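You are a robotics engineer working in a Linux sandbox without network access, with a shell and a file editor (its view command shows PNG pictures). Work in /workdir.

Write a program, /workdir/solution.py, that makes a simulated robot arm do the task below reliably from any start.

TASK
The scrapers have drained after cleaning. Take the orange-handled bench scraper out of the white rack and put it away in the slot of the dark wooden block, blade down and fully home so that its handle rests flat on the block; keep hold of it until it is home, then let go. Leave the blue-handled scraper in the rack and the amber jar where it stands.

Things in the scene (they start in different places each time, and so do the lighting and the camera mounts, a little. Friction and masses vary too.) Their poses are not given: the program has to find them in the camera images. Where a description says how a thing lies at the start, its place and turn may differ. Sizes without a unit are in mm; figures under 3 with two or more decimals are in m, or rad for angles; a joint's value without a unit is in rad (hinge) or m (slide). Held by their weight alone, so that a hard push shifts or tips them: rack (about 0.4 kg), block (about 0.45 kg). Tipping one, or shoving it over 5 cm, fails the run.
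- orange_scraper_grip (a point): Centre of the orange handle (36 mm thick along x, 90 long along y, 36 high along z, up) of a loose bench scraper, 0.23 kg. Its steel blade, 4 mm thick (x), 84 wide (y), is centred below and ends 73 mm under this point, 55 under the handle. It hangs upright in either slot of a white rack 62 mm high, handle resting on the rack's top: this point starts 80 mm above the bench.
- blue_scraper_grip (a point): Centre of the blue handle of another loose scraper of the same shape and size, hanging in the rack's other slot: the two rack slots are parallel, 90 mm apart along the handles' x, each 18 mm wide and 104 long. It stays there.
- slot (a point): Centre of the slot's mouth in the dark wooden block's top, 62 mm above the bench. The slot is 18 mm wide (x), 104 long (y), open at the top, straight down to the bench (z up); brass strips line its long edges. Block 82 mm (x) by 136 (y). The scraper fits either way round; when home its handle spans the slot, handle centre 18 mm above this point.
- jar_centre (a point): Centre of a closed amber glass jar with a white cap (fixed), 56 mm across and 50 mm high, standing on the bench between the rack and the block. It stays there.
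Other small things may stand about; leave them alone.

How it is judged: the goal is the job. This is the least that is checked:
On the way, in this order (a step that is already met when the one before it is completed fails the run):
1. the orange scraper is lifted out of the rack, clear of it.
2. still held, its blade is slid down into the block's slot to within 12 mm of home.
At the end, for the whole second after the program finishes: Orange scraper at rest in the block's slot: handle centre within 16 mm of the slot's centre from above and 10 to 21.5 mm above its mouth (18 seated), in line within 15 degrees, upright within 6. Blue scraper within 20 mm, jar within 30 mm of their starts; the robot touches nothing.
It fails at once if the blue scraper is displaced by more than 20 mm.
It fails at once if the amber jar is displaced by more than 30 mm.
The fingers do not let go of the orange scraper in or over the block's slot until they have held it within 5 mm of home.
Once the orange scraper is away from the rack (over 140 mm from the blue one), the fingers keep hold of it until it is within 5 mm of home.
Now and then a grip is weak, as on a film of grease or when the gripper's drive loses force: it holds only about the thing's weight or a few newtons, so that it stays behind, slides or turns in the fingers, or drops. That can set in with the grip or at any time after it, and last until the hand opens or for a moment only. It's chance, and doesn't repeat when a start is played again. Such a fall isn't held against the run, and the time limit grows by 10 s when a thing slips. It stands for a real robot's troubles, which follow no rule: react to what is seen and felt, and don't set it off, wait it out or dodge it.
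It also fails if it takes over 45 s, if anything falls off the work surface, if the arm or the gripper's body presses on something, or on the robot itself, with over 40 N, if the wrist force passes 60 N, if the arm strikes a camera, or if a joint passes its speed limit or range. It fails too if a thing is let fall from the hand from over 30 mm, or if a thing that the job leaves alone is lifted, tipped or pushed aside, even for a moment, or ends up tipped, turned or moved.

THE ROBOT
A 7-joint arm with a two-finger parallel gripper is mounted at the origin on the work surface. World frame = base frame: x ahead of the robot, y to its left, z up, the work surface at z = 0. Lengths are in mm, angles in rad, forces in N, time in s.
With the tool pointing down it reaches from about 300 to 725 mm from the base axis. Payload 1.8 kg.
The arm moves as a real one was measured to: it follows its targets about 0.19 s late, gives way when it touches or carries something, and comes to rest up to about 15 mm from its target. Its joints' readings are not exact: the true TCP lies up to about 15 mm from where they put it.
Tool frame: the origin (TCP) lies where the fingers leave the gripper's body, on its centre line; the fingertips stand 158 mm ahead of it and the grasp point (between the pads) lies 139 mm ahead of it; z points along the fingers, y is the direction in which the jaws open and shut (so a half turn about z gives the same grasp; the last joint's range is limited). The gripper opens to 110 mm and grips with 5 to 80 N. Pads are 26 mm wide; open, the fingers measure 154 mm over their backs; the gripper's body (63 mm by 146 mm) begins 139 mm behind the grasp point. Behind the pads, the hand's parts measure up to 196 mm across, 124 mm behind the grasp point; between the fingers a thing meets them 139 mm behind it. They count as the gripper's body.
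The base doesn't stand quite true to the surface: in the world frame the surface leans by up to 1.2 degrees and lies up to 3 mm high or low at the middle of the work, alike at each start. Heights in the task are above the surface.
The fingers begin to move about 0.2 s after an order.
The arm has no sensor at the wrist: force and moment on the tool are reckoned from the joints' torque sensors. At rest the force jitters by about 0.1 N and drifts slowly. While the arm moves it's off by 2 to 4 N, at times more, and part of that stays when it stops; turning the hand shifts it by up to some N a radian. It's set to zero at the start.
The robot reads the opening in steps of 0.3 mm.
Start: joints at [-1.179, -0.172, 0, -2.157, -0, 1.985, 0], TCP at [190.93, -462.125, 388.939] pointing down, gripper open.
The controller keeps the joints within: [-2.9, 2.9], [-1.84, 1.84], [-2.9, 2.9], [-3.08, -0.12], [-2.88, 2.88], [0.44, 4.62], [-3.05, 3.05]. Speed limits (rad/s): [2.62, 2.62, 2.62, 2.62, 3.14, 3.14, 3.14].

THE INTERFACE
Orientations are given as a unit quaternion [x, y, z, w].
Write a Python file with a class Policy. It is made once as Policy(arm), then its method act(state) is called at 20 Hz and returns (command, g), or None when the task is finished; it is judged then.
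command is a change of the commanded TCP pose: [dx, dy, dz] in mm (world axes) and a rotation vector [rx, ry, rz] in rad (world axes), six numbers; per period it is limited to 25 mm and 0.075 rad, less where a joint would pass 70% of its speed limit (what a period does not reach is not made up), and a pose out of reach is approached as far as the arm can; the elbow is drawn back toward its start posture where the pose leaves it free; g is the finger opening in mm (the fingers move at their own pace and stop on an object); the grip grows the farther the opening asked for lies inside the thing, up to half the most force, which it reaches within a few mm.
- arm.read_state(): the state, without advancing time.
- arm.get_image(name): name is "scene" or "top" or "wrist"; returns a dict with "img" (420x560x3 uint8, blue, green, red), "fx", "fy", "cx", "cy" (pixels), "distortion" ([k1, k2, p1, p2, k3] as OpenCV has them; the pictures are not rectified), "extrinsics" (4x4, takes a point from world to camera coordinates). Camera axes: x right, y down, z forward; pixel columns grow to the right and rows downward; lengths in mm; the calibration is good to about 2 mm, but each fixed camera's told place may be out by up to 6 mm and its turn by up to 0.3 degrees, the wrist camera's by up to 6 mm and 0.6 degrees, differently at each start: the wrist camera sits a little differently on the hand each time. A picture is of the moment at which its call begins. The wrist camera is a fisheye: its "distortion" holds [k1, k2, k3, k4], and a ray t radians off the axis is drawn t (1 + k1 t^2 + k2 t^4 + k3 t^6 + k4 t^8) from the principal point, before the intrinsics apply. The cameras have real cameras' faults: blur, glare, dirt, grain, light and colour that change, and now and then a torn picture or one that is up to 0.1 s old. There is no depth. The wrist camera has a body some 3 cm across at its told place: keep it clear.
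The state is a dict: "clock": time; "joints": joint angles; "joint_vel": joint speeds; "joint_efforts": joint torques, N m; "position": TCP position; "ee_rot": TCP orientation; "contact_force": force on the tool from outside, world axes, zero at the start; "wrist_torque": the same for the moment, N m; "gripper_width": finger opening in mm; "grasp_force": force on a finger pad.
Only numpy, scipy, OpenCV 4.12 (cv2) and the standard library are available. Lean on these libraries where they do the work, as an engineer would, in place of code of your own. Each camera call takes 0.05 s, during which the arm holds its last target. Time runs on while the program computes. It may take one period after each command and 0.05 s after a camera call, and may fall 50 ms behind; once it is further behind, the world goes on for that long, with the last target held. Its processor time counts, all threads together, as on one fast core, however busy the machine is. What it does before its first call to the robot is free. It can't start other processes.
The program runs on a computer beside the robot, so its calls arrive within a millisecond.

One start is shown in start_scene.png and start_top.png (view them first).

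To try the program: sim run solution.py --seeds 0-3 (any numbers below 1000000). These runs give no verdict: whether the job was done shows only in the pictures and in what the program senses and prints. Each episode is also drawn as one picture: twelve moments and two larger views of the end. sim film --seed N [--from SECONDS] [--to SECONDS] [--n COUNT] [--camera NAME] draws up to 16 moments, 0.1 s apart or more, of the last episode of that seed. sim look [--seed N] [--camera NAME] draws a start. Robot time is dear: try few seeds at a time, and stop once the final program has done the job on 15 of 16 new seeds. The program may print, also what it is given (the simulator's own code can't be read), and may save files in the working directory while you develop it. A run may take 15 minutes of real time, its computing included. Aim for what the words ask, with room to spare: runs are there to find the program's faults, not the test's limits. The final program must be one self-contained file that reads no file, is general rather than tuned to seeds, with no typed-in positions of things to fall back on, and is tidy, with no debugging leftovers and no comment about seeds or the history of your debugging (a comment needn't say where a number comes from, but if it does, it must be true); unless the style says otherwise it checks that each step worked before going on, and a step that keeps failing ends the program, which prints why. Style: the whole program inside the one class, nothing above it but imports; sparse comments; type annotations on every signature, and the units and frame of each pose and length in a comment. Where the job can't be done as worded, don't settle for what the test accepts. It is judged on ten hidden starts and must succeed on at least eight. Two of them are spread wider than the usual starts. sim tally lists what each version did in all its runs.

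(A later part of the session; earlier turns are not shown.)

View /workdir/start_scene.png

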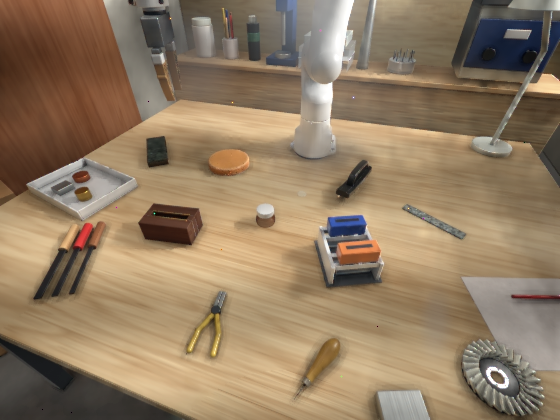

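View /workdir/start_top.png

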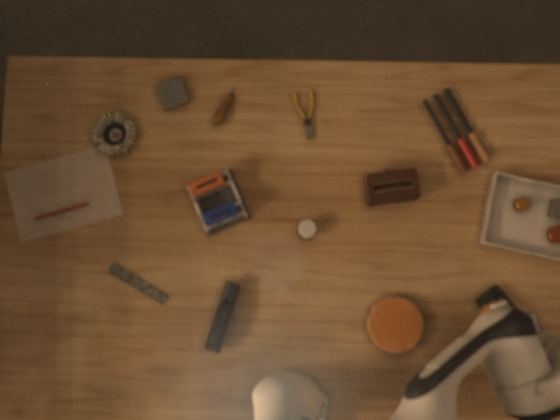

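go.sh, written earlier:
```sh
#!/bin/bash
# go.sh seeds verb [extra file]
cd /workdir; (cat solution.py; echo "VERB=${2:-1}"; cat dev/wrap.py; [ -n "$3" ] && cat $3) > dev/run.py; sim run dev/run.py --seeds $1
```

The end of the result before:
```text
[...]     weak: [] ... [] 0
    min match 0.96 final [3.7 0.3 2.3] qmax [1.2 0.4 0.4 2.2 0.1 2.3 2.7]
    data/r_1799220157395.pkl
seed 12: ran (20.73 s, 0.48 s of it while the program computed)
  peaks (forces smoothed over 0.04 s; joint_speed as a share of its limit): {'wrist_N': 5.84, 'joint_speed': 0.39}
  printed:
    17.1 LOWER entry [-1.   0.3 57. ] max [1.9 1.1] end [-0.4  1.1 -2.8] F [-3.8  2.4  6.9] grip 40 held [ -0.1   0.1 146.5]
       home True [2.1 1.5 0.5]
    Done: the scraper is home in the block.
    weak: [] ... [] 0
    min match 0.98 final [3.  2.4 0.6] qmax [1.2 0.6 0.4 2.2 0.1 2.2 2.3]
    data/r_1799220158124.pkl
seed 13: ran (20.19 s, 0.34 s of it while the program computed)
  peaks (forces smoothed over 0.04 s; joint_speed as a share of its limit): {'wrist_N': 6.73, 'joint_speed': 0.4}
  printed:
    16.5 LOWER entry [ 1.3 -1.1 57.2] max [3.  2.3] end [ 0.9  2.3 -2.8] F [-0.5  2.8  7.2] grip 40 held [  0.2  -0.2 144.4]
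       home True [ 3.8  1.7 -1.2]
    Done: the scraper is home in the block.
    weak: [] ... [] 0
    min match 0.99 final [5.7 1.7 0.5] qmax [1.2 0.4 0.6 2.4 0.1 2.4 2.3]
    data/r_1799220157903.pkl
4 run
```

```bash
cd /workdir; cat > dev/fl.py <<'E'
import sys,pickle,numpy as np
from scipy.spatial.transform import Rotation as R
np.set_printoptions(precision=1,suppress=True,linewidth=200)
for f in sys.argv[2:]:
    L,F,V=pickle.load(open(f,'rb'));print(f);s0=None
    for i,(t,nm,vi,px,m,p0,p1,held,se,sp) in enumerate(F):
        if sys.argv[1] in nm:
            if s0 is None:s0=p1
            print(i,'%.1f %s %.2f n=%d'%(t,nm,m,len(px)),p1[:3,3],(np.linalg.inv(s0)@p1)[:3,3],'blade',-p1[:3,2]*10)
E
python3 dev/fl.py block data/r_*; dev/go.sh 6-7 2 dev/drop.py
```

```text
data/r_1799220156399.pkl
1 2.9 _block_ 1.00 n=132 [ 617.3 -234.5   59.9] [-0.  0.  0.] blade [  0.  -0. -10.]
2 3.0 _block_ 1.00 n=132 [ 617.3 -234.5   60. ] [ 0.  -0.1  0.1] blade [  0.  -0. -10.]
3 3.0 _block_ 1.00 n=132 [ 617.3 -234.5   60.1] [ 0.  -0.1  0.1] blade [  0.  -0. -10.]
14 12.5 _block_H 0.99 n=73 [ 617.  -236.2   60.5] [1.7 0.4 0.6] blade [  0.  -0. -10.]
15 12.5 _block_H 0.98 n=45 [ 616.9 -236.2   60.8] [1.8 0.4 0.9] blade [  0.  -0. -10.]
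18 16.4 _block_H 1.00 n=74 [ 616.3 -232.7   58.2] [-1.2 -1.8 -1.7] blade [  0.   0. -10.]
19 16.4 _block_H 1.00 n=73 [ 616.3 -232.7   58.1] [-1.2 -1.7 -1.8] blade [  0.   0. -10.]
data/r_1799220157395.pkl
1 2.8 _block_ 0.99 n=132 [ 595.8 -202.4   61.4] [0. 0. 0.] blade [  0.  -0. -10.]
2 2.9 _block_ 0.98 n=132 [ 595.7 -202.4   61.6] [-0.  -0.   0.2] blade [  0.  -0. -10.]
3 2.9 _block_ 0.99 n=132 [ 595.7 -202.3   61.6] [-0.  -0.   0.2] blade [  0.  -0. -10.]
14 13.8 _block_H 0.96 n=50 [ 594.9 -203.8   63.5] [ 1.2 -1.2  2. ] blade [  0.  -0. -10.]
15 13.8 _block_H 0.96 n=50 [ 594.8 -203.9   64. ] [ 1.3 -1.2  2.5] blade [  0.  -0. -10.]
18 17.7 _block_H 1.00 n=71 [ 595.4 -200.5   59.1] [-1.9 -0.  -2.3] blade [ -0.   0. -10.]
19 17.8 _block_H 1.00 n=73 [ 595.5 -200.5   59.1] [-1.9  0.1 -2.3] blade [ -0.   0. -10.]
data/r_1799220157903.pkl
1 2.5 _block_ 1.00 n=132 [ 479.8 -183.7   60.6] [0. 0. 0.] blade [  0.  -0. -10.]
2 2.5 _block_ 1.00 n=132 [ 479.9 -183.7   60.5] [-0.   0.  -0.1] blade [  0.  -0. -10.]
3 2.6 _block_ 1.00 n=132 [ 479.8 -183.7   60.5] [-0.   0.  -0.1] blade [  0.  -0. -10.]
14 12.8 _block_H 1.00 n=53 [ 480.  -184.4   61. ] [0.7 0.1 0.4] blade [  0.  -0. -10.]
15 12.9 _block_H 1.00 n=55 [ 479.9 -184.3   61.1] [0.7 0.1 0.5] blade [  0.  -0. -10.]
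18 16.6 _block_H 1.00 n=76 [ 480.3 -180.6   58.1] [-3.   0.5 -2.5] blade [  0.  -0. -10.]
19 16.6 _block_H 0.99 n=76 [ 480.4 -180.6   58.2] [-3.   0.6 -2.4] blade [  0.  -0. -10.]
data/r_1799220158124.pkl
1 2.8 _block_ 1.00 n=132 [ 610.3 -274.3   61.1] [-0.  0.  0.] blade [  0.  -0. -10.]
2 2.9 _block_ 1.00 n=132 [ 610.3 -274.3   60.7] [ 0.   0.1 -0.4] blade [  0.  -0. -10.]
3 2.9 _block_ 1.00 n=132 [ 610.3 -274.3   60.8] [-0.   0.1 -0.3] blade [  0.  -0. -10.]
14 13.5 _block_H 0.98 n=47 [ 610.1 -275.7   61.1] [ 1.4 -0.  -0.1] blade [  0.  -0. -10.]
15 13.5 _block_H 0.98 n=48 [ 610.  -275.6   61.8] [ 1.3 -0.2  0.7] blade [  0.  -0. -10.]
18 17.1 _block_H 1.00 n=47 [ 609.5 -272.9   58.7] [-1.4 -0.9 -2.4] blade [  0.  -0. -10.]
19 17.2 _block_H 1.00 n=47 [ 609.4 -272.9   58.7] [-1.4 -0.9 -2.4] blade [  0.  -0. -10.]
seed 6: ran (30.32 s, 1.77 s of it while the program computed)
  peaks (forces smoothed over 0.04 s; joint_speed as a share of its limit): {'wrist_N': 6.59, 'joint_speed': 0.49}
  printed:
    scan [530.2 167.3  98. ] 0.84
    scan [ 637.1 -229.3   62. ] 0.54
    2.8 <lambda m=0.94 n=84 d [ 0.   1.3 -5. ] [ 0.  -0.  -0.1] w [ 652.2 -194.5  319.6] t [ 0.   1.3 -5. ] g 109.9 0
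    2.9 _block_ m=0.96 n=132 d [ 4.  10.1 -1.5] [ 0.   0.  -1.3] w [ 643.9 -237.8   60.5] t [ 42.3 -11.  254.2] g 109.9 0
    2.9 _block_ m=0.95 n=132 d [-0.1  0.  -0.3] [ 0. -0.  0.] w [ 644.  -237.7   60.3] t [ 41.5 -10.7 254.6] g 109.9 0
    3.0 _block_ m=0.95 n=132 d [ 0. -0.  0.] [ 0.  -0.   0.1] w [ 643.9 -237.7   60.3] t [ 41.3 -10.4 254.7] g 109.9 0
    4.9 _handle m=1.00 n=98 d [-4.7 11.1  0.7] [ 0.  -0.  -2.1] w [541.7 170.8  80.7] t [ -9.3 -10.9 226.4] g 109.9 0
    5.0 _handle m=1.00 n=98 d [-0.1 -0.   0.1] [ 0.  -0.  -0.1] w [541.7 170.9  80.8] t [-10.1 -10.5 226.3] g 109.9 0
    6.1 _handle m=1.00 n=98 d [ 0.8 -0.9  2.8] [ 0.  -0.   0.3] w [540.7 170.3  83.6] t [ -1.1  -3.9 186.3] g 63.9 0
    6.2 _handle m=1.00 n=98 d [-0.3  0.  -0.6] [ 0. -0. -0.] w [540.8 170.6  83. ] t [ -1.5  -3.8 186.8] g 63.9 0
    8.2 _handleH m=1.00 n=79 d [0.2 0.2 1.1] [-0.  -1.8 -0.2] w [541.  170.4  84.1] t [  0.8   0.7 145.1] g 34.0 40
    8.2 _handleH m=1.00 n=79 d [-1.   0.4 -1.1] [-0.  -0.  -0.2] w [541.3 171.5  81.9] t [ -0.3   0.6 147.4] g 34.0 40
    9.0 _handleH m=1.00 n=79 d [ 0.8 -0.1  1.1] [-0.  -1.1  0. ] w [544.2 169.6  94.8] t [  0.4   0.6 146.3] g 34.0 40
    9.0 _handleH m=1.00 n=79 d [ 0.   0.  -0.3] [ 0. -0. -0.] w [544.5 170.3  93.4] t [ -0.3   0.5 147.7] g 34.0 40
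    Looking for the scraper again: it slipped out of the fingers.
    scan [633.1  -7.5  34.3] 0.42
    scan [626.6 -27.4  96.3] 0.38
    12.9 _scrape m=0.67 n=76 d [  8.2 -15.7   2.6] [-0.2 10.8 -0. ] w [638.8  -1.1   0.6] t [-59.1   4.9 366.6] g 109.9 0
    12.9 _scrape m=0.47 n=90 d [0.1 3.  2.2] [ 0.   2.2 -0. ] w [631.   -6.6  19.3] t [-51.2   9.7 347.8] g 109.9 0
    12.9 _scrape m=0.50 n=81 d [  1.3 -15.9  -3.7] [-0.2  1.9 -0. ] w [623.5 -25.   62.4] t [-32.2   9.  304.3] g 109.9 0
    12.9 _scrape m=0.38 n=90 d [ -4.2 -20.4   3. ] [ 0.  -2.9  0. ] w [625.1 -22.4  58. ] t [-35.1   8.6 308.8] g 109.9 0
    12.9 _scrape m=0.06 n=34 d [19.6  1.7 -7.3] [0.  2.3 0. ] w [775.6 -60.7  80. ] t [ -62.6 -144.3  287.2] g 109.9 0
    12.9 _scrape m=0.15 n=47 d [-17.2  -2.8   1.6] [-0.  -5.3  0. ] w [773.2 -66.4  75.5] t [ -56.4 -144.4  291.7] g 109.9 0
    12.9 _scrape m=0.00 n=47 d [-9.3  1.9  1.6] [ 0.  -2.4 -0. ] w [793.2 -59.8  18.2] t [ -69.5 -160.   349.3] g 109.9 0
    12.9 _scrape m=0.04 n=27 d [ 27.2   2.8 -12.9] [ 0.  -4.3 -0. ] w [812.1 -50.5  19.1] t [ -85.9 -173.4  348.6] g 109.9 0
    13.1 _scrape m=0.67 n=76 d [ 3.2 -4.9  0.7] [-0.1  0.9 -0. ] w [640.2   1.9  -4.3] t [-64.    4.6 370.9] g 109.9 0
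    13.2 _scrape m=0.67 n=76 d [ 0.4 -1.1 -0.4] [-0.1  0.   0. ] w [639.9   2.4  -5.4] t [-64.3   5.1 372. ] g 109.9 0
    scan [617.3 154.1  98. ] 0.56
    scan [624. 136.  50.] 0.47
    obst [array([ 643.9, -237.7,   29.3]), array([573.8, 160.7,  49. ]), array([ 643.9, -237.7,   35.3])]
    scan [617.3 154.1  98. ] 0.56
    scan [624. 136.  50.] 0.47
    END [639.9   2.4  -5.4] blade [-1.   0.2 -0. ] toolz [-4.1  0.9 -9.1] toolx [ 8.9 -1.9 -4.2] [ -0.  700.4   0.2] [array([ -0.4, 953.8,  -3. ]), array([ -0.2, 396.3,   0.3])]
    16.1 _scrape m=0.60 n=172 d [-7.7 23.9 -8. ] [-0.3 -1.6 -0. ] w [630.3  -3.4  18.5] t [ -0.9   7.6 218.7] g 109.9 0
    16.1 _scrape m=0.59 n=172 d [-7.6 24.2 -7.5] [-0.3 -2.1 -0. ] w [630.7  -3.4  18.8] t [ -0.8   7.1 216.4] g 109.9 0
    16.1 _scrape m=0.58 n=172 d [-7.7 23.9 -7.9] [-0.3 -2.5  0. ] w [630.3  -3.4  18.5] t [ -1.1   6.9 214.9] g 109.9 0
    16.2 _scrape m=0.57 n=172 d [-7.7 23.7 -8.1] [-0.4 -2.2 -0. ] w [630.1  -3.3  18.3] t [ -1.3   6.8 213.5] g 109.9 0
    16.2 _scrape m=0.57 n=172 d [-7.9 23.2 -8.1] [-0.3 -2.4 -0. ] w [630.1  -3.5  17.8] t [ -1.2   7.1 212.6] g 109.9 0
    Looking for the scraper again: it is not where it was expected.
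    scan [634.   -4.5  34.3] 0.41
    scan [ 518.3 -581.    96.3] 0.44
    18.2 _scrape m=0.64 n=108 d [ 0.6 11.1  1.4] [ 0.   3.4 -0. ] w [635.5  -4.4  27.4] t [-20.9  26.  382.2] g 109.9 0
    18.2 _scrape m=0.53 n=120 d [-0.7 11.8 -1.8] [0.2 3.1 0. ] w [636.   -4.5  28.1] t [-20.5  26.  381.5] g 109.9 0
    18.2 _scrape m=0.62 n=108 d [ -3.3 -39.9 -20.1] [-0.  -1.5 -0. ] w [640.1  -5.3  38.4] t [-17.9  25.7 370.6] g 109.9 0
    18.2 _scrape m=0.46 n=106 d [  3.1 -38.6  19.5] [ 0.  -3.6 -0. ] w [640.7  -5.2  39.7] t [-17.5  25.5 369.3] g 109.9 0
    18.2 _scrape m=0.17 n=69 d [ 9.2 -4.9 -9.2] [ 0.   6.4 -0. ] w [619.6 156.   73.5] t [ -80.2 -126.5  346.1] g 109.9 0
    18.2 _scrape m=0.11 n=65 d [-23.9   2.7  13.7] [ -0. -10.  -0.] w [605.6 162.5  81. ] t [ -96.3 -129.6  341. ] g 109.9 0
    18.2 _scrape m=0.61 n=83 d [16.6  4.7 -7. ] [ 0.1 20.8  0. ] w [591.8 181.4  21. ] t [-105.  -144.2  403.1] g 109.9 0
    18.2 _scrape m=0.21 n=35 d [-18.    3.6   8.2] [-0.  -2.4 -0. ] w [590.  181.   19.9] t [-106.4 -143.4  404.4] g 109.9 0
    18.4 _scrape m=0.73 n=108 d [-0.3 -2.1 -0.8] [-0.1 -0.5 -0. ] w [634.6  -4.5  25.3] t [-21.6  25.9 383.4] g 109.9 0
    18.5 _scrape m=0.75 n=108 d [-0.2  0.7  0.4] [-0.1  0.1 -0. ] w [635.   -4.7  26.1] t [-21.3  26.1 382.7] g 109.9 0
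    scan [617.3 154.1  98. ] 0.56
    scan [624. 136.  50.] 0.47
    obst [array([ 643.9, -237.7,   29.3]), array([573.8, 160.7,  49. ]), array([ 643.9, -237.7,   35.3])]
    scan [617.3 154.1  98. ] 0.56
    scan [624. 136.  50.] 0.47
    END [635.   -4.7  26.1] blade [-1.   0.3 -0. ] toolz [-4.1  1.1 -9.1] toolx [ 8.8 -2.4 -4.2] [ -0.1 697.3   0.2] [array([ -0.4, 953.8,  -3. ]), array([ -0.2, 396.3,   0.3])]
    19.8 _scrape m=0.46 n=174 d [-0.8 -7.3 -3.5] [-0.2  0.  -0. ] w [631.4  -4.6  18.8] t [ 32.6 -16.2 229.7] g 109.9 0
    19.8 _scrape m=0.56 n=174 d [-0.6 -6.5 -2.9] [-0.3  0.  -0. ] w [632.1  -4.5  19.5] t [ 33.2 -15.6 231.4] g 109.9 0
    19.9 _scrape m=0.50 n=174 d [-0.6 -4.4 -1.5] [-0.1 -0.7  0. ] w [633.4  -4.9  21.6] t [ 33.8 -15.1 231.2] g 109.9 0
    19.9 _scrape m=0.55 n=174 d [-0.7 -6.1 -2.6] [-0.2 -0.3  0. ] w [632.3  -4.7  20. ] t [ 33.9 -14.7 234.6] g 109.9 0
    20.0 _scrape m=0.52 n=174 d [-0.7 -4.7 -1.6] [-0.2  0.1  0. ] w [633.2  -4.9  21.4] t [ 34.3 -14.7 233.8] g 109.9 0
    Looking for the scraper again: it is not where it was expected.
    scan [632.2  -4.4  34.3] 0.37
    scan [ 513.2 -583.5   96.3] 0.4
    21.8 _scrape m=0.64 n=80 d [-0.4  7.8  1.6] [-0.  -2.3 -0. ] w [633.6  -5.1  24.2] t [ 15.3   2.9 395.1] g 109.9 0
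    21.8 _scrape m=0.46 n=92 d [ 0.2 10.3 -2.6] [ 0. -3.  0.] w [634.7  -5.1  26.6] t [ 15.8   2.6 392.4] g 109.9 0
    21.8 _scrape m=0.44 n=80 d [ 3.1 -2.5 -6.2] [-0.  -4.7  0. ] w [654.1  -5.8  75.8] t [ 24.3  -1.7 340.4] g 109.9 0
    21.8 _scrape m=0.43 n=92 d [  0.1 -37.8  20. ] [ 0.  -3.3  0. ] w [639.9  -6.1  40.5] t [ 18.2   2.3 377.7] g 109.9 0
    21.8 _scrape m=0.22 n=58 d [14.8  1.  -5.2] [0.1 2.3 0. ] w [554.6 177.3  17.3] t [-108.2 -150.   425.9] g 109.9 0
    21.8 _scrape m=0.69 n=44 d [-6.7  1.8  6.6] [ 0.  12.2 -0. ] w [560.9 172.   18.1] t [-101.  -146.7  423.6] g 109.9 0
    21.8 _scrape m=0.23 n=62 d [10.3 -0.7  9.2] [  0.  -16.3  -0. ] w [597.6 164.9  77.6] t [ -76.5 -149.5  357.8] g 109.9 0
    21.8 _scrape m=0.39 n=36 d [-17.1   2.1   1.7] [-0.   6.3  0. ] w [584.9 162.7  80.4] t [ -88.4 -143.8  357.4] g 109.9 0
    22.0 _scrape m=0.54 n=53 d [ 5.7  1.2 34.4] [ 0.  -1.6 -0. ] w [555.9 137.5  19.3] t [ -96.5 -112.4  421.8] g 109.9 0
    22.0 _scrape m=0.61 n=47 d [ 5.1  1.2 28.3] [ 0.  -1.3 -0. ] w [557.2 143.5  19.2] t [ -96.9 -118.5  421.8] g 109.9 0
    22.1 _scrape m=0.72 n=45 d [ 2.1  4.1 -1.8] [ 0.   1.4 -0. ] w [559.7 144.5  23.3] t [ -95.6 -120.1  417.4] g 109.9 0
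    22.1 _scrape m=0.70 n=49 d [4.2 3.8 7. ] [ 0.  1. -0.] w [561.6 136.5  27.1] t [ -92.4 -113.   412.9] g 109.9 0
    22.2 _scrape m=0.48 n=75 d [ 4.4  3.2 13.8] [ 0.  -0.2 -0. ] w [561.9 122.1  30.3] t [-88.8 -99.1 409. ] g 109.9 0
    scan [634.   -4.5  34.3] 0.41
    scan [ 508.2 -586.1   96.3] 0.42
    23.3 _scrape m=0.65 n=80 d [-0.6  8.5 -0.2] [-0.   2.6 -0. ] w [633.7  -5.1  24.8] t [ 57.3  11.2 411. ] g 109.9 0
    23.3 _scrape m=0.46 n=92 d [ 0.4 11.3 -0.7] [-0.   1.9 -0. ] w [634.6  -5.1  27.6] t [ 57.5  11.1 408.1] g 109.9 0
    23.3 _scrape m=0.65 n=80 d [ -3.9 -39.9 -15.9] [-0.   3.8 -0. ] w [637.9  -5.7  38.4] t [ 58.2  11.1 396.8] g 109.9 0
    23.3 _scrape m=0.45 n=94 d [  3.6 -37.6  15.3] [-0.   2.1 -0. ] w [638.7  -5.6  40.7] t [ 58.4  10.8 394.4] g 109.9 0
    23.3 _scrape m=0.25 n=65 d [ 14.3   0.7 -14.6] [0.  5.4 0. ] w [506.2 195.1  17. ] t [-115.3 -145.7  455.3] g 109.9 0
    23.3 _scrape m=0.32 n=60 d [15.7 -2.6 11.6] [-0.1 -3.9 -0. ] w [534.8 185.7  13.7] t [ -85.2 -144.7  451.6] g 109.9 0
    23.3 _scrape m=0.32 n=65 d [-4.2 -5.4 -7.4] [-0.  -1.4 -0. ] w [458.  -74.   10.9] t [-84.2 125.8 462.8] g 109.9 0
    23.3 _scrape m=0.15 n=73 d [23.3  3.7  7.1] [ 0. -4. -0.] w [445.5 -88.4  20. ] t [-94.  143.4 456.2] g 109.9 0
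    23.5 _scrape m=0.68 n=80 d [0.1 1.5 0.4] [-0.   0.2 -0. ] w [634.1  -5.1  26.3] t [ 57.4  11.  409.4] g 109.9 0
    23.6 _scrape m=0.66 n=80 d [-0.   0.4  0.2] [-0. -0. -0.] w [634.3  -5.2  26.8] t [ 57.5  11.1 408.9] g 109.9 0
    scan [617.3 154.1  98. ] 0.56
    scan [624. 136.  50.] 0.47
    obst [array([ 643.9, -237.7,   29.3]), array([573.8, 160.7,  49. ]), array([ 643.9, -237.7,   35.3])]
    scan [617.3 154.1  98. ] 0.56
    scan [624. 136.  50.] 0.47
    END [634.3  -5.2  26.8] blade [-1.   0.3 -0. ] toolz [-4.1  1.1 -9.1] toolx [ 8.7 -2.4 -4.2] [ -0.1 697.    0.2] [array([ -0.4, 953.8,  -3. ]), array([ -0.2, 396.3,   0.3])]
    25.0 _scrape m=0.68 n=176 d [-0.4 -5.8 -2.1] [-0.4 -0.5  0. ] w [632.2  -5.   21. ] t [ 83.2 -28.4 215.2] g 109.9 0
    25.1 _scrape m=0.69 n=176 d [-0.1 -0.4 -0.1] [-0.4  0.1  0. ] w [632.1  -5.   20.5] t [ 84.1 -28.1 217.8] g 109.9 0
    26.3 _scrape m=0.56 n=172 d [ 2.2  0.5 -2.7] [-0.6 -2.4  0. ] w [630.   -2.2  21. ] t [  2.   -3.3 187.9] g 109.9 0
    26.3 _scrape m=0.58 n=172 d [ 1.9  0.6 -2. ] [-0.6 -0.6  0. ] w [630.7  -2.6  21.1] t [  2.4  -3.1 188.1] g 109.9 0
    26.4 _scrape m=0.60 n=172 d [ 2.   0.8 -2.3] [-0.6 -0.1  0. ] w [630.4  -2.5  21.3] t [  2.   -3.  188.5] g 109.9 0
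    26.4 _scrape m=0.56 n=172 d [-0.1 -0.2  0.2] [-0.6  0.   0. ] w [630.6  -2.7  21.1] t [  2.2  -3.  188.8] g 109.9 0
    26.5 _scrape m=0.56 n=172 d [-0.1 -0.2  0.2] [-0.6  0.7  0. ] w [630.5  -2.7  21.1] t [  2.2  -2.9 188.8] g 109.9 0
    Looking for the scraper again: it is not where it was expected.
    scan [634.   -4.5  34.3] 0.42
    scan [ 519.5 -577.2   96.3] 0.42
    28.6 _scrape m=0.65 n=122 d [ 0.1  7.3 -0.1] [-0.2  2.8 -0. ] w [634.   -4.4  23.6] t [-11.5  17.  374.6] g 109.9 0
    28.6 _scrape m=0.53 n=134 d [-0.2  8.6 -0.5] [0.2 2.7 0. ] w [634.6  -4.5  24.9] t [-11.1  17.  373.2] g 109.9 0
    28.6 _scrape m=0.73 n=122 d [ -3.7 -49.8 -26.4] [-0.   2.9 -0. ] w [635.6  -4.7  28.5] t [-10.7  17.  369.5] g 109.9 0
    28.6 _scrape m=0.46 n=120 d [  2.9 -42.4  23. ] [ 0.   2.7 -0. ] w [639.1  -5.1  35.9] t [ -8.6  16.6 361.6] g 109.9 0
    28.6 _scrape m=0.30 n=48 d [17.5  5.8  7.8] [ 0.  -0.8  0. ] w [617.3 170.8  84.1] t [ -82.2 -147.2  323. ] g 109.9 0
    28.6 _scrape m=0.03 n=55 d [-6.6  0.5 -8.9] [-0.  -1.6  0. ] w [625.5 163.5  78.8] t [ -71.6 -142.3  326.6] g 109.9 0
    28.6 _scrape m=0.37 n=58 d [25.7  5.2 -7.7] [-0.1 25.2  0. ] w [573.3 188.9  21.5] t [-117.6 -154.7  392.8] g 109.9 0
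    28.6 _scrape m=0.09 n=57 d [0.6 1.8 2.6] [ 0. -6. -0.] w [596.2 175.1  18.1] t [ -91.8 -147.2  391.8] g 109.9 0
    28.9 _scrape m=0.73 n=122 d [ 0.1 -2.6 -0.8] [-0.   0.3 -0. ] w [634.9  -4.4  25.9] t [-11.4  16.3 371.3] g 109.9 0
    29.0 _scrape m=0.72 n=122 d [0.1 0.  0.1] [-0.1 -0.  -0. ] w [635.   -4.3  26. ] t [-11.3  16.2 371.2] g 109.9 0
    Giving up: the scraper keeps getting away.
    weak: [(11.13, 0, 38.9), (11.18, 0, 40.8), (11.23, 0, 41.6), (11.28, 0, 41.9), (11.33, 0, 41.9), (11.38, 0, 41.9)] ... [(11.53, 0, 41.9), (11.58, 0, 32.9)] 10
    min match 0.00 final [-194.9 -128.7  -52.3] qmax [1.2 1.4 0.4 2.2 0.1 2.3 2. ]
    data/r_1799220262444.pkl
seed 7: ran (45.44 s, 0.84 s of it while the program computed)
  peaks (forces smoothed over 0.04 s; joint_speed as a share of its limit): {'wrist_N': 11.91, 'joint_speed': 0.68}
  printed:
    scan [602.3 182.4  98. ] 0.74
    scan [ 531.6 -290.    62. ] 0.68
    2.4 <lambda m=0.96 n=84 d [ 0.1 -1.6 -2.3] [ 0.  -0.  -0.3] w [ 504.6 -254.5  318.1] t [ 0.1 -1.6 -2.3] g 109.9 0
    2.4 _block_ m=0.99 n=132 d [15.7  3.7 -2.6] [ 0.  -0.  -2.4] w [ 543.8 -300.6   59.4] t [ 63.3  -4.2 255.8] g 109.9 0
    2.5 _block_ m=0.99 n=132 d [ 0.   0.  -0.2] [ 0. -0. -0.] w [ 543.8 -300.6   59.3] t [ 63.2  -4.2 256.1] g 109.9 0
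    2.5 _block_ m=0.98 n=132 d [0. 0. 0.] [ 0. -0.  0.] w [ 543.8 -300.6   59.3] t [ 63.2  -4.1 256.1] g 109.9 0
    4.7 _handle m=1.00 n=84 d [-5.6 13.3  0.8] [-0.   0.   2.8] w [616.6 183.6  80.8] t [ -6.1 -15.8 227.1] g 109.9 0
    4.8 _handle m=1.00 n=84 d [ 0.4 -0.1  0.9] [-0.  -0.  -0.1] w [616.4 183.3  81.7] t [ -6.5 -15.  226.3] g 109.9 0
    5.9 _handle m=1.00 n=98 d [ 0.1 -0.8  0.1] [ 0.  -0.   0.2] w [615.6 183.4  81.8] t [ -2.3  -2.2 190.1] g 63.9 0
    6.0 _handle m=1.00 n=98 d [ 0.  -0.   0.2] [ 0.  -0.   0.1] w [615.6 183.4  82. ] t [ -2.3  -1.7 190.2] g 63.9 0
    8.1 _handleH m=1.00 n=79 d [0.3 0.4 1.6] [ 0. -0. -0.] w [615.9 183.   83.6] t [  0.5   0.2 146. ] g 33.7 40
    8.1 _handleH m=1.00 n=79 d [0.3 0.4 1.6] [ 0.  -0.  -0.1] w [615.9 183.   83.6] t [  0.5   0.2 146. ] g 33.7 40
    8.8 _handleH m=1.00 n=79 d [ 0.2  0.1 -0.1] [ 0.  -0.6 -0.1] w [619.2 184.1  95.7] t [  0.7   0.1 146. ] g 33.7 40
    8.8 _handleH m=1.00 n=79 d [-0.2  0.2 -0.8] [-0.  -0.  -0.1] w [619.4 184.5  94.9] t [  0.3   0.  146.8] g 33.7 40
    Looking for the scraper again: it slipped out of the fingers.
    scan [642.6  51.6  33.3] 0.5
    scan [636.7  22.2  95.3] 0.46
    12.8 _scrape m=0.83 n=64 d [ 4.4 -2.2  4.8] [-0.2  7.1 -0. ] w [646.4  56.9  13.1] t [ -75.9 -101.6  353.2] g 109.9 0
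    12.8 _scrape m=0.48 n=42 d [-1.6  3.2  0.7] [ 0.  -0.1 -0. ] w [641.6  53.   18.5] t [-73.6 -95.8 347.8] g 109.9 0
    12.8 _scrape m=0.52 n=63 d [-0.9  1.3 13. ] [-0.1 -0.1 -0. ] w [649.4  25.4  78.6] t [-45.1 -94.8 287.7] g 109.9 0
    12.8 _scrape m=0.40 n=43 d [-2.  -3.8 -0.2] [-0.   2.2  0. ] w [636.3  24.2  73.5] t [-47.8 -81.9 292.9] g 109.9 0
    12.8 _scrape m=0.20 n=62 d [16.4 -1.4  9.3] [-0.   0.5  0. ] w [656.9  10.   13.9] t [-28.1 -97.9 352.3] g 109.9 0
    12.8 _scrape m=0.04 n=45 d [-20.4   2.8  -4.6] [  0.  -11.3  -0. ] w [651.4  13.   18.1] t [-32.5 -93.5 348.1] g 109.9 0
    12.8 _scrape m=0.39 n=71 d [-2.9  0.6 -3.2] [ 0.  -2.7  0. ] w [ 543.3 -304.9   77.9] t [239.5 103.4 288.9] g 109.9 0
    12.8 _scrape m=0.28 n=74 d [ 3.7 -0.9  4.1] [-0.  -2.5  0. ] w [ 543.1 -306.    76.4] t [240.6 104.  290.4] g 109.9 0
    13.1 _scrape m=0.81 n=64 d [ 0.6 -1.6  0.2] [-0.2  0.3 -0. ] w [646.4  57.5  11.5] t [ -77.  -102.4  354.4] g 109.9 0
    13.2 _scrape m=0.81 n=64 d [ 0.   0.1 -0.1] [-0.2 -0.1 -0. ] w [646.3  57.4  11.5] t [ -77.  -102.3  354.3] g 109.9 0
    scan [518.7 212.   98. ] 0.48
    scan [530.1 246.3  50. ] 0.4
    obst [array([ 543.8, -300.6,   28.3]), array([560.5, 197.2,  49. ]), array([ 543.8, -300.6,   34.3])]
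    scan [518.7 212.   98. ] 0.48
    scan [530.1 246.3  50. ] 0.4
    END [646.3  57.4  11.5] blade [-0.9 -0.3 -0. ] toolz [-3.9 -1.4 -9.1] toolx [ 8.6  3.  -4.1] [  0.1 708.7  -0.2] [array([ -0.2, 764.7,   2.4]), array([ -1. , 475.3,  -1.6])]
    15.9 _scrape m=0.75 n=174 d [-4.2 11.3 -6.9] [-0.4 -7.8  0. ] w [641.1  51.1  22.8] t [ 13.3   6.3 225.6] g 109.9 0
    15.9 _scrape m=0.75 n=174 d [ 0.   0.2 -0.1] [-0.5 -0.2  0. ] w [641.   51.1  23. ] t [ 13.    5.6 223. ] g 109.9 0
    17.0 _scrape m=0.60 n=170 d [-0.8 -0.5 -2. ] [-0.4  0.6  0. ] w [639.2  49.9  22.4] t [  6.8  -9.1 181.1] g 109.9 0
    17.0 _scrape m=0.62 n=172 d [-1.  -1.2 -1.2] [-0.4  0.8  0. ] w [640.1  49.9  21.7] t [  8.7  -8.8 181.7] g 109.9 0
    17.1 _scrape m=0.62 n=172 d [-0.  0. -0.] [-0.4  0.1  0. ] w [640.   49.9  21.7] t [  9.3  -8.7 181.6] g 109.9 0
    20.2 _scrapeH m=0.98 n=117 d [2.2 0.1 0. ] [-14.8   0.5  -0.3] w [639.6  52.   21.9] t [  2.6  -0.3 151.1] g 88.1 30
    21.0 _scrapeH m=1.00 n=114 d [-0.1 -0.9 -0. ] [-2.9 -0.2 -0.2] w [646.1  52.9  39.4] t [  3.1  -0.2 151.7] g 87.6 40
    21.0 _scrapeH m=0.88 n=118 d [-0.  -1.6 -1.5] [-0.  -0.1 -0.1] w [644.9  52.7  38.3] t [  2.4  -0.3 153.2] g 87.6 40
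    25.1 _scrapeH m=0.91 n=116 d [0.  0.7 1.2] [-2.6 -0.1 -0. ] w [ 758.9 -338.3  241.8] t [  2.9  -0.3 151.9] g 87.6 40
    25.1 _scrapeH m=0.81 n=117 d [-0.   1.   0.7] [-0. -0. -0.] w [ 758.6 -338.5  241.4] t [  2.3  -0.2 152. ] g 87.6 40
    25.2 _block_H m=0.00 n=0 d [0. 0. 0.] [-0.  0. -0.] w [ 543.8 -300.6   59.3] t [-233.4 -144.3  220.3] g 87.6 40
    25.2 _block_H m=0.00 n=0 d [0. 0. 0.] [-0.  0. -0.] w [ 543.8 -300.6   59.3] t [-234.1 -144.1  219.9] g 87.6 40
    25.3 _block_H m=0.00 n=0 d [0. 0. 0.] [-0.  0. -0.] w [ 543.8 -300.6   59.3] t [-234.5 -143.9  219.7] g 87.6 40
    25.3 _block_H m=0.00 n=0 d [0. 0. 0.] [-0.  0. -0.] w [ 543.8 -300.6   59.3] t [-234.7 -143.9  219.6] g 87.6 40
    25.4 _block_H m=0.00 n=0 d [0. 0. 0.] [-0.  0. -0.] w [ 543.8 -300.6   59.3] t [-234.7 -143.9  219.5] g 87.6 40
    28.8 _handleH m=1.00 n=96 d [ 0.  -0.2  0.7] [-3.  -0.  -0.1] w [ 607.9 -391.9  455. ] t [  3.   -0.3 151.7] g 87.6 40
    28.8 _handleH m=0.97 n=96 d [0.  0.4 0.6] [-0.  -0.1 -0. ] w [ 607.5 -392.3  455. ] t [  2.5  -0.3 151.4] g 87.6 40
    28.8 _block_H m=0.95 n=75 d [-0.6  5.3 -3.8] [ 0.   0.  -0.5] w [ 539.7 -304.    55.5] t [-296.3  -70.7  431.1] g 87.6 40
    28.9 _block_H m=0.91 n=77 d [ 1.5 -0.6 -4. ] [-0.  0.  0.] w [ 539.5 -302.5   51.6] t [-296.4  -62.9  437.6] g 87.6 40
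    28.9 _block_H m=0.92 n=79 d [ 0.1 -0.2 -0.8] [-0.   0.  -0.1] w [ 539.6 -302.3   50.7] t [-294.6  -56.7  440.5] g 87.6 40
    29.0 _handleH m=1.00 n=96 d [ 0.  -0.6 -0. ] [-2.9 -0.  -0.1] w [ 594.3 -386.3  456. ] t [  2.9  -0.3 151.8] g 87.6 40
    29.0 _handleH m=0.97 n=96 d [0. 0. 0.] [-0.  -0.1 -0. ] w [ 593.8 -386.6  456. ] t [  2.5  -0.3 151.4] g 87.6 40
    29.0 _block_H m=0.95 n=86 d [0.8 0.3 0.9] [ 0.   0.  -0.7] w [ 538.9 -301.8   51.6] t [-291.5  -52.   441.2] g 87.6 40
    29.1 _block_H m=0.95 n=87 d [-0.3  0.4  1.6] [0.  0.  0.1] w [ 538.7 -302.2   53.2] t [-290.   -50.9  439.6] g 87.6 40
       home False [-100.9    0.5  383.3]
    The scraper stopped short of home; lifting it to try again.
    31.5 _scrapeH m=0.91 n=116 d [-0.2 -0.1  0.7] [-2.5  0.  -0. ] w [ 540.6 -312.7  668.6] t [  3.1  -0.2 150.9] g 87.6 40
    31.5 _scrapeH m=0.82 n=118 d [-0.1  0.1  0.3] [-0.  -0.1  0.1] w [ 540.4 -312.7  668.1] t [  2.7  -0.3 151.1] g 87.6 40
    31.5 _block_H m=0.00 n=0 d [0. 0. 0.] [ 0.  0. -0.] w [ 538.7 -302.2   53.2] t [-466.4   10.4  548.6] g 87.6 40
    31.6 _block_H m=0.00 n=0 d [0. 0. 0.] [ 0.  0. -0.] w [ 538.7 -302.2   53.2] t [-466.3   10.3  548.5] g 87.6 40
    31.6 _block_H m=0.00 n=0 d [0. 0. 0.] [ 0.  0. -0.] w [ 538.7 -302.2   53.2] t [-466.2   10.2  548.5] g 87.6 40
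    31.7 _block_H m=0.00 n=0 d [0. 0. 0.] [ 0.  0. -0.] w [ 538.7 -302.2   53.2] t [-466.2   10.1  548.5] g 87.6 40
    31.7 _block_H m=0.00 n=0 d [0. 0. 0.] [ 0.  0. -0.] w [ 538.7 -302.2   53.2] t [-466.1   10.1  548.5] g 87.6 40
    35.1 _handleH m=1.00 n=96 d [-0.1 -0.3  0.3] [-3.   0.  -0.1] w [ 548.2 -317.   650.8] t [  3.2  -0.2 151.1] g 87.6 40
    35.1 _handleH m=0.97 n=96 d [-0.   0.1  0.1] [-0.  0.  0.] w [ 547.8 -317.2  650.5] t [  2.7  -0.2 150.9] g 87.6 40
    35.2 _block_H m=0.00 n=0 d [0. 0. 0.] [ 0.  0. -0.] w [ 538.7 -302.2   53.2] t [-447.    -6.5  543.2] g 87.6 40
    35.2 _block_H m=0.00 n=0 d [0. 0. 0.] [ 0.  0. -0.] w [ 538.7 -302.2   53.2] t [-445.9   -9.8  542.6] g 87.6 40
    35.3 _block_H m=0.00 n=0 d [0. 0. 0.] [ 0.  0. -0.] w [ 538.7 -302.2   53.2] t [-445.7  -11.7  541.2] g 87.6 40
    35.3 _block_H m=0.00 n=0 d [0. 0. 0.] [ 0.  0. -0.] w [ 538.7 -302.2   53.2] t [-445.9  -12.6  539.6] g 87.6 40
    35.4 _block_H m=0.00 n=0 d [0. 0. 0.] [ 0.  0. -0.] w [ 538.7 -302.2   53.2] t [-446.2  -12.8  538.2] g 87.6 40
    35.4 _handleH m=1.00 n=96 d [-0.1 -0.5  0.2] [-2.9  0.1 -0.1] w [ 555.7 -318.6  645.5] t [  3.2  -0.1 151.2] g 87.6 40
    35.4 _handleH m=0.98 n=96 d [-0.  -0.3 -0.4] [-0.   0.1 -0. ] w [ 555.5 -318.6  645. ] t [  2.6  -0.2 151.4] g 87.6 40
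    35.5 _block_H m=0.00 n=0 d [0. 0. 0.] [ 0.  0. -0.] w [ 538.7 -302.2   53.2] t [-446.7  -12.9  536.7] g 87.6 40
    35.5 _block_H m=0.00 n=0 d [0. 0. 0.] [ 0.  0. -0.] w [ 538.7 -302.2   53.2] t [-446.6  -13.   536.6] g 87.6 40
    35.6 _block_H m=0.00 n=0 d [0. 0. 0.] [ 0.  0. -0.] w [ 538.7 -302.2   53.2] t [-446.6  -13.1  536.6] g 87.6 40
    35.6 _block_H m=0.00 n=0 d [0. 0. 0.] [ 0.  0. -0.] w [ 538.7 -302.2   53.2] t [-446.5  -13.3  536.8] g 87.6 40
    35.7 _block_H m=0.00 n=0 d [0. 0. 0.] [ 0.  0. -0.] w [ 538.7 -302.2   53.2] t [-446.6  -13.4  537. ] g 87.6 40
       home False [-23.2  -5.5 573.6]
    The scraper stopped short of home; lifting it to try again.
    38.2 _scrapeH m=0.86 n=115 d [-0.1  0.1  0.9] [-2.6 -0.  -0. ] w [ 527.6 -283.9  724.3] t [  3.2  -0.2 150.8] g 87.6 40
    38.2 _scrapeH m=0.81 n=118 d [0.  0.3 0.4] [-0. -0. -0.] w [ 527.4 -283.9  723.8] t [  2.7  -0.2 150.9] g 87.6 40
    38.2 _block_H m=0.00 n=0 d [0. 0. 0.] [ 0.  0. -0.] w [ 538.7 -302.2   53.2] t [-519.2   20.8  572.1] g 87.6 40
    38.3 _block_H m=0.00 n=0 d [0. 0. 0.] [ 0.  0. -0.] w [ 538.7 -302.2   53.2] t [-519.8   21.1  571.4] g 87.6 40
    38.3 _block_H m=0.00 n=0 d [0. 0. 0.] [ 0.  0. -0.] w [ 538.7 -302.2   53.2] t [-520.2   21.3  571. ] g 87.6 40
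    38.4 _block_H m=0.00 n=0 d [0. 0. 0.] [ 0.  0. -0.] w [ 538.7 -302.2   53.2] t [-520.3   21.3  570.8] g 87.6 40
    38.4 _block_H m=0.00 n=0 d [0. 0. 0.] [ 0.  0. -0.] w [ 538.7 -302.2   53.2] t [-520.4   21.3  570.6] g 87.6 40
    41.8 _handleH m=1.00 n=96 d [-0.1 -0.3  0.4] [-3.1  0.  -0.1] w [ 539.2 -302.6  579.1] t [  3.2  -0.2 151. ] g 87.6 40
    41.8 _handleH m=0.97 n=96 d [ 0.   0.1 -0. ] [-0.  0.  0.] w [ 538.8 -302.7  578.8] t [  2.7  -0.3 150.9] g 87.6 40
    41.9 _block_H m=0.00 n=0 d [0. 0. 0.] [ 0.  0. -0.] w [ 538.7 -302.2   53.2] t [-397.3    5.2  488.6] g 87.6 40
    41.9 _block_H m=0.00 n=0 d [0. 0. 0.] [ 0.  0. -0.] w [ 538.7 -302.2   53.2] t [-395.9    5.5  487.8] g 87.6 40
    42.0 _block_H m=0.00 n=0 d [0. 0. 0.] [ 0.  0. -0.] w [ 538.7 -302.2   53.2] t [-394.9    5.6  487.4] g 87.6 40
    42.0 _block_H m=0.00 n=0 d [0. 0. 0.] [ 0.  0. -0.] w [ 538.7 -302.2   53.2] t [-394.4    5.6  487.2] g 87.6 40
    42.1 _block_H m=0.00 n=0 d [0. 0. 0.] [ 0.  0. -0.] w [ 538.7 -302.2   53.2] t [-394.2    5.5  487.2] g 87.6 40
    42.1 _handleH m=1.00 n=96 d [-0.1 -0.4  0.4] [-3.   0.  -0.1] w [ 538.8 -302.4  573.8] t [  3.2  -0.2 151. ] g 87.6 40
    42.1 _handleH m=0.97 n=96 d [ 0.  -0.1 -0.1] [-0.  0. -0.] w [ 538.5 -302.5  573.3] t [  2.7  -0.3 151.1] g 87.6 40
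    42.2 _block_H m=0.00 n=0 d [0. 0. 0.] [ 0.  0. -0.] w [ 538.7 -302.2   53.2] t [-394.1    5.3  487.6] g 87.6 40
    42.2 _block_H m=0.00 n=0 d [0. 0. 0.] [ 0.  0. -0.] w [ 538.7 -302.2   53.2] t [-394.2    5.2  487.9] g 87.6 40
    42.3 _block_H m=0.00 n=0 d [0. 0. 0.] [ 0.  0. -0.] w [ 538.7 -302.2   53.2] t [-394.2    5.1  488.2] g 87.6 40
    42.3 _block_H m=0.00 n=0 d [0. 0. 0.] [ 0.  0. -0.] w [ 538.7 -302.2   53.2] t [-394.2    5.   488.4] g 87.6 40
    42.4 _block_H m=0.00 n=0 d [0. 0. 0.] [ 0.  0. -0.] w [ 538.7 -302.2   53.2] t [-394.2    5.   488.5] g 87.6 40
       home False [  0.4   0.8 502.9]
    The scraper stopped short of home; lifting it to try again.
    Giving up: the blade does not go down the slot.
    weak: [(11.0, 0, 38.9), (11.05, 0, 40.8), (11.1, 0, 41.6), (11.15, 0, 41.9), (11.2, 0, 41.9), (11.25, 0, 41.9)] ... [(20.59, 29, 88.1), (20.64, 29, 88.1)] 17
    min match 0.00 final [  0.   0. -18.] qmax [1.5 1.3 0.9 2.2 1.6 2.2 2.2]
    data/r_1799220300764.pkl
seed 6 drawn, picture: /workdir/pics/film_27_6.png
seed 7 drawn, picture: /workdir/pics/film_27_7.png
2 run
```

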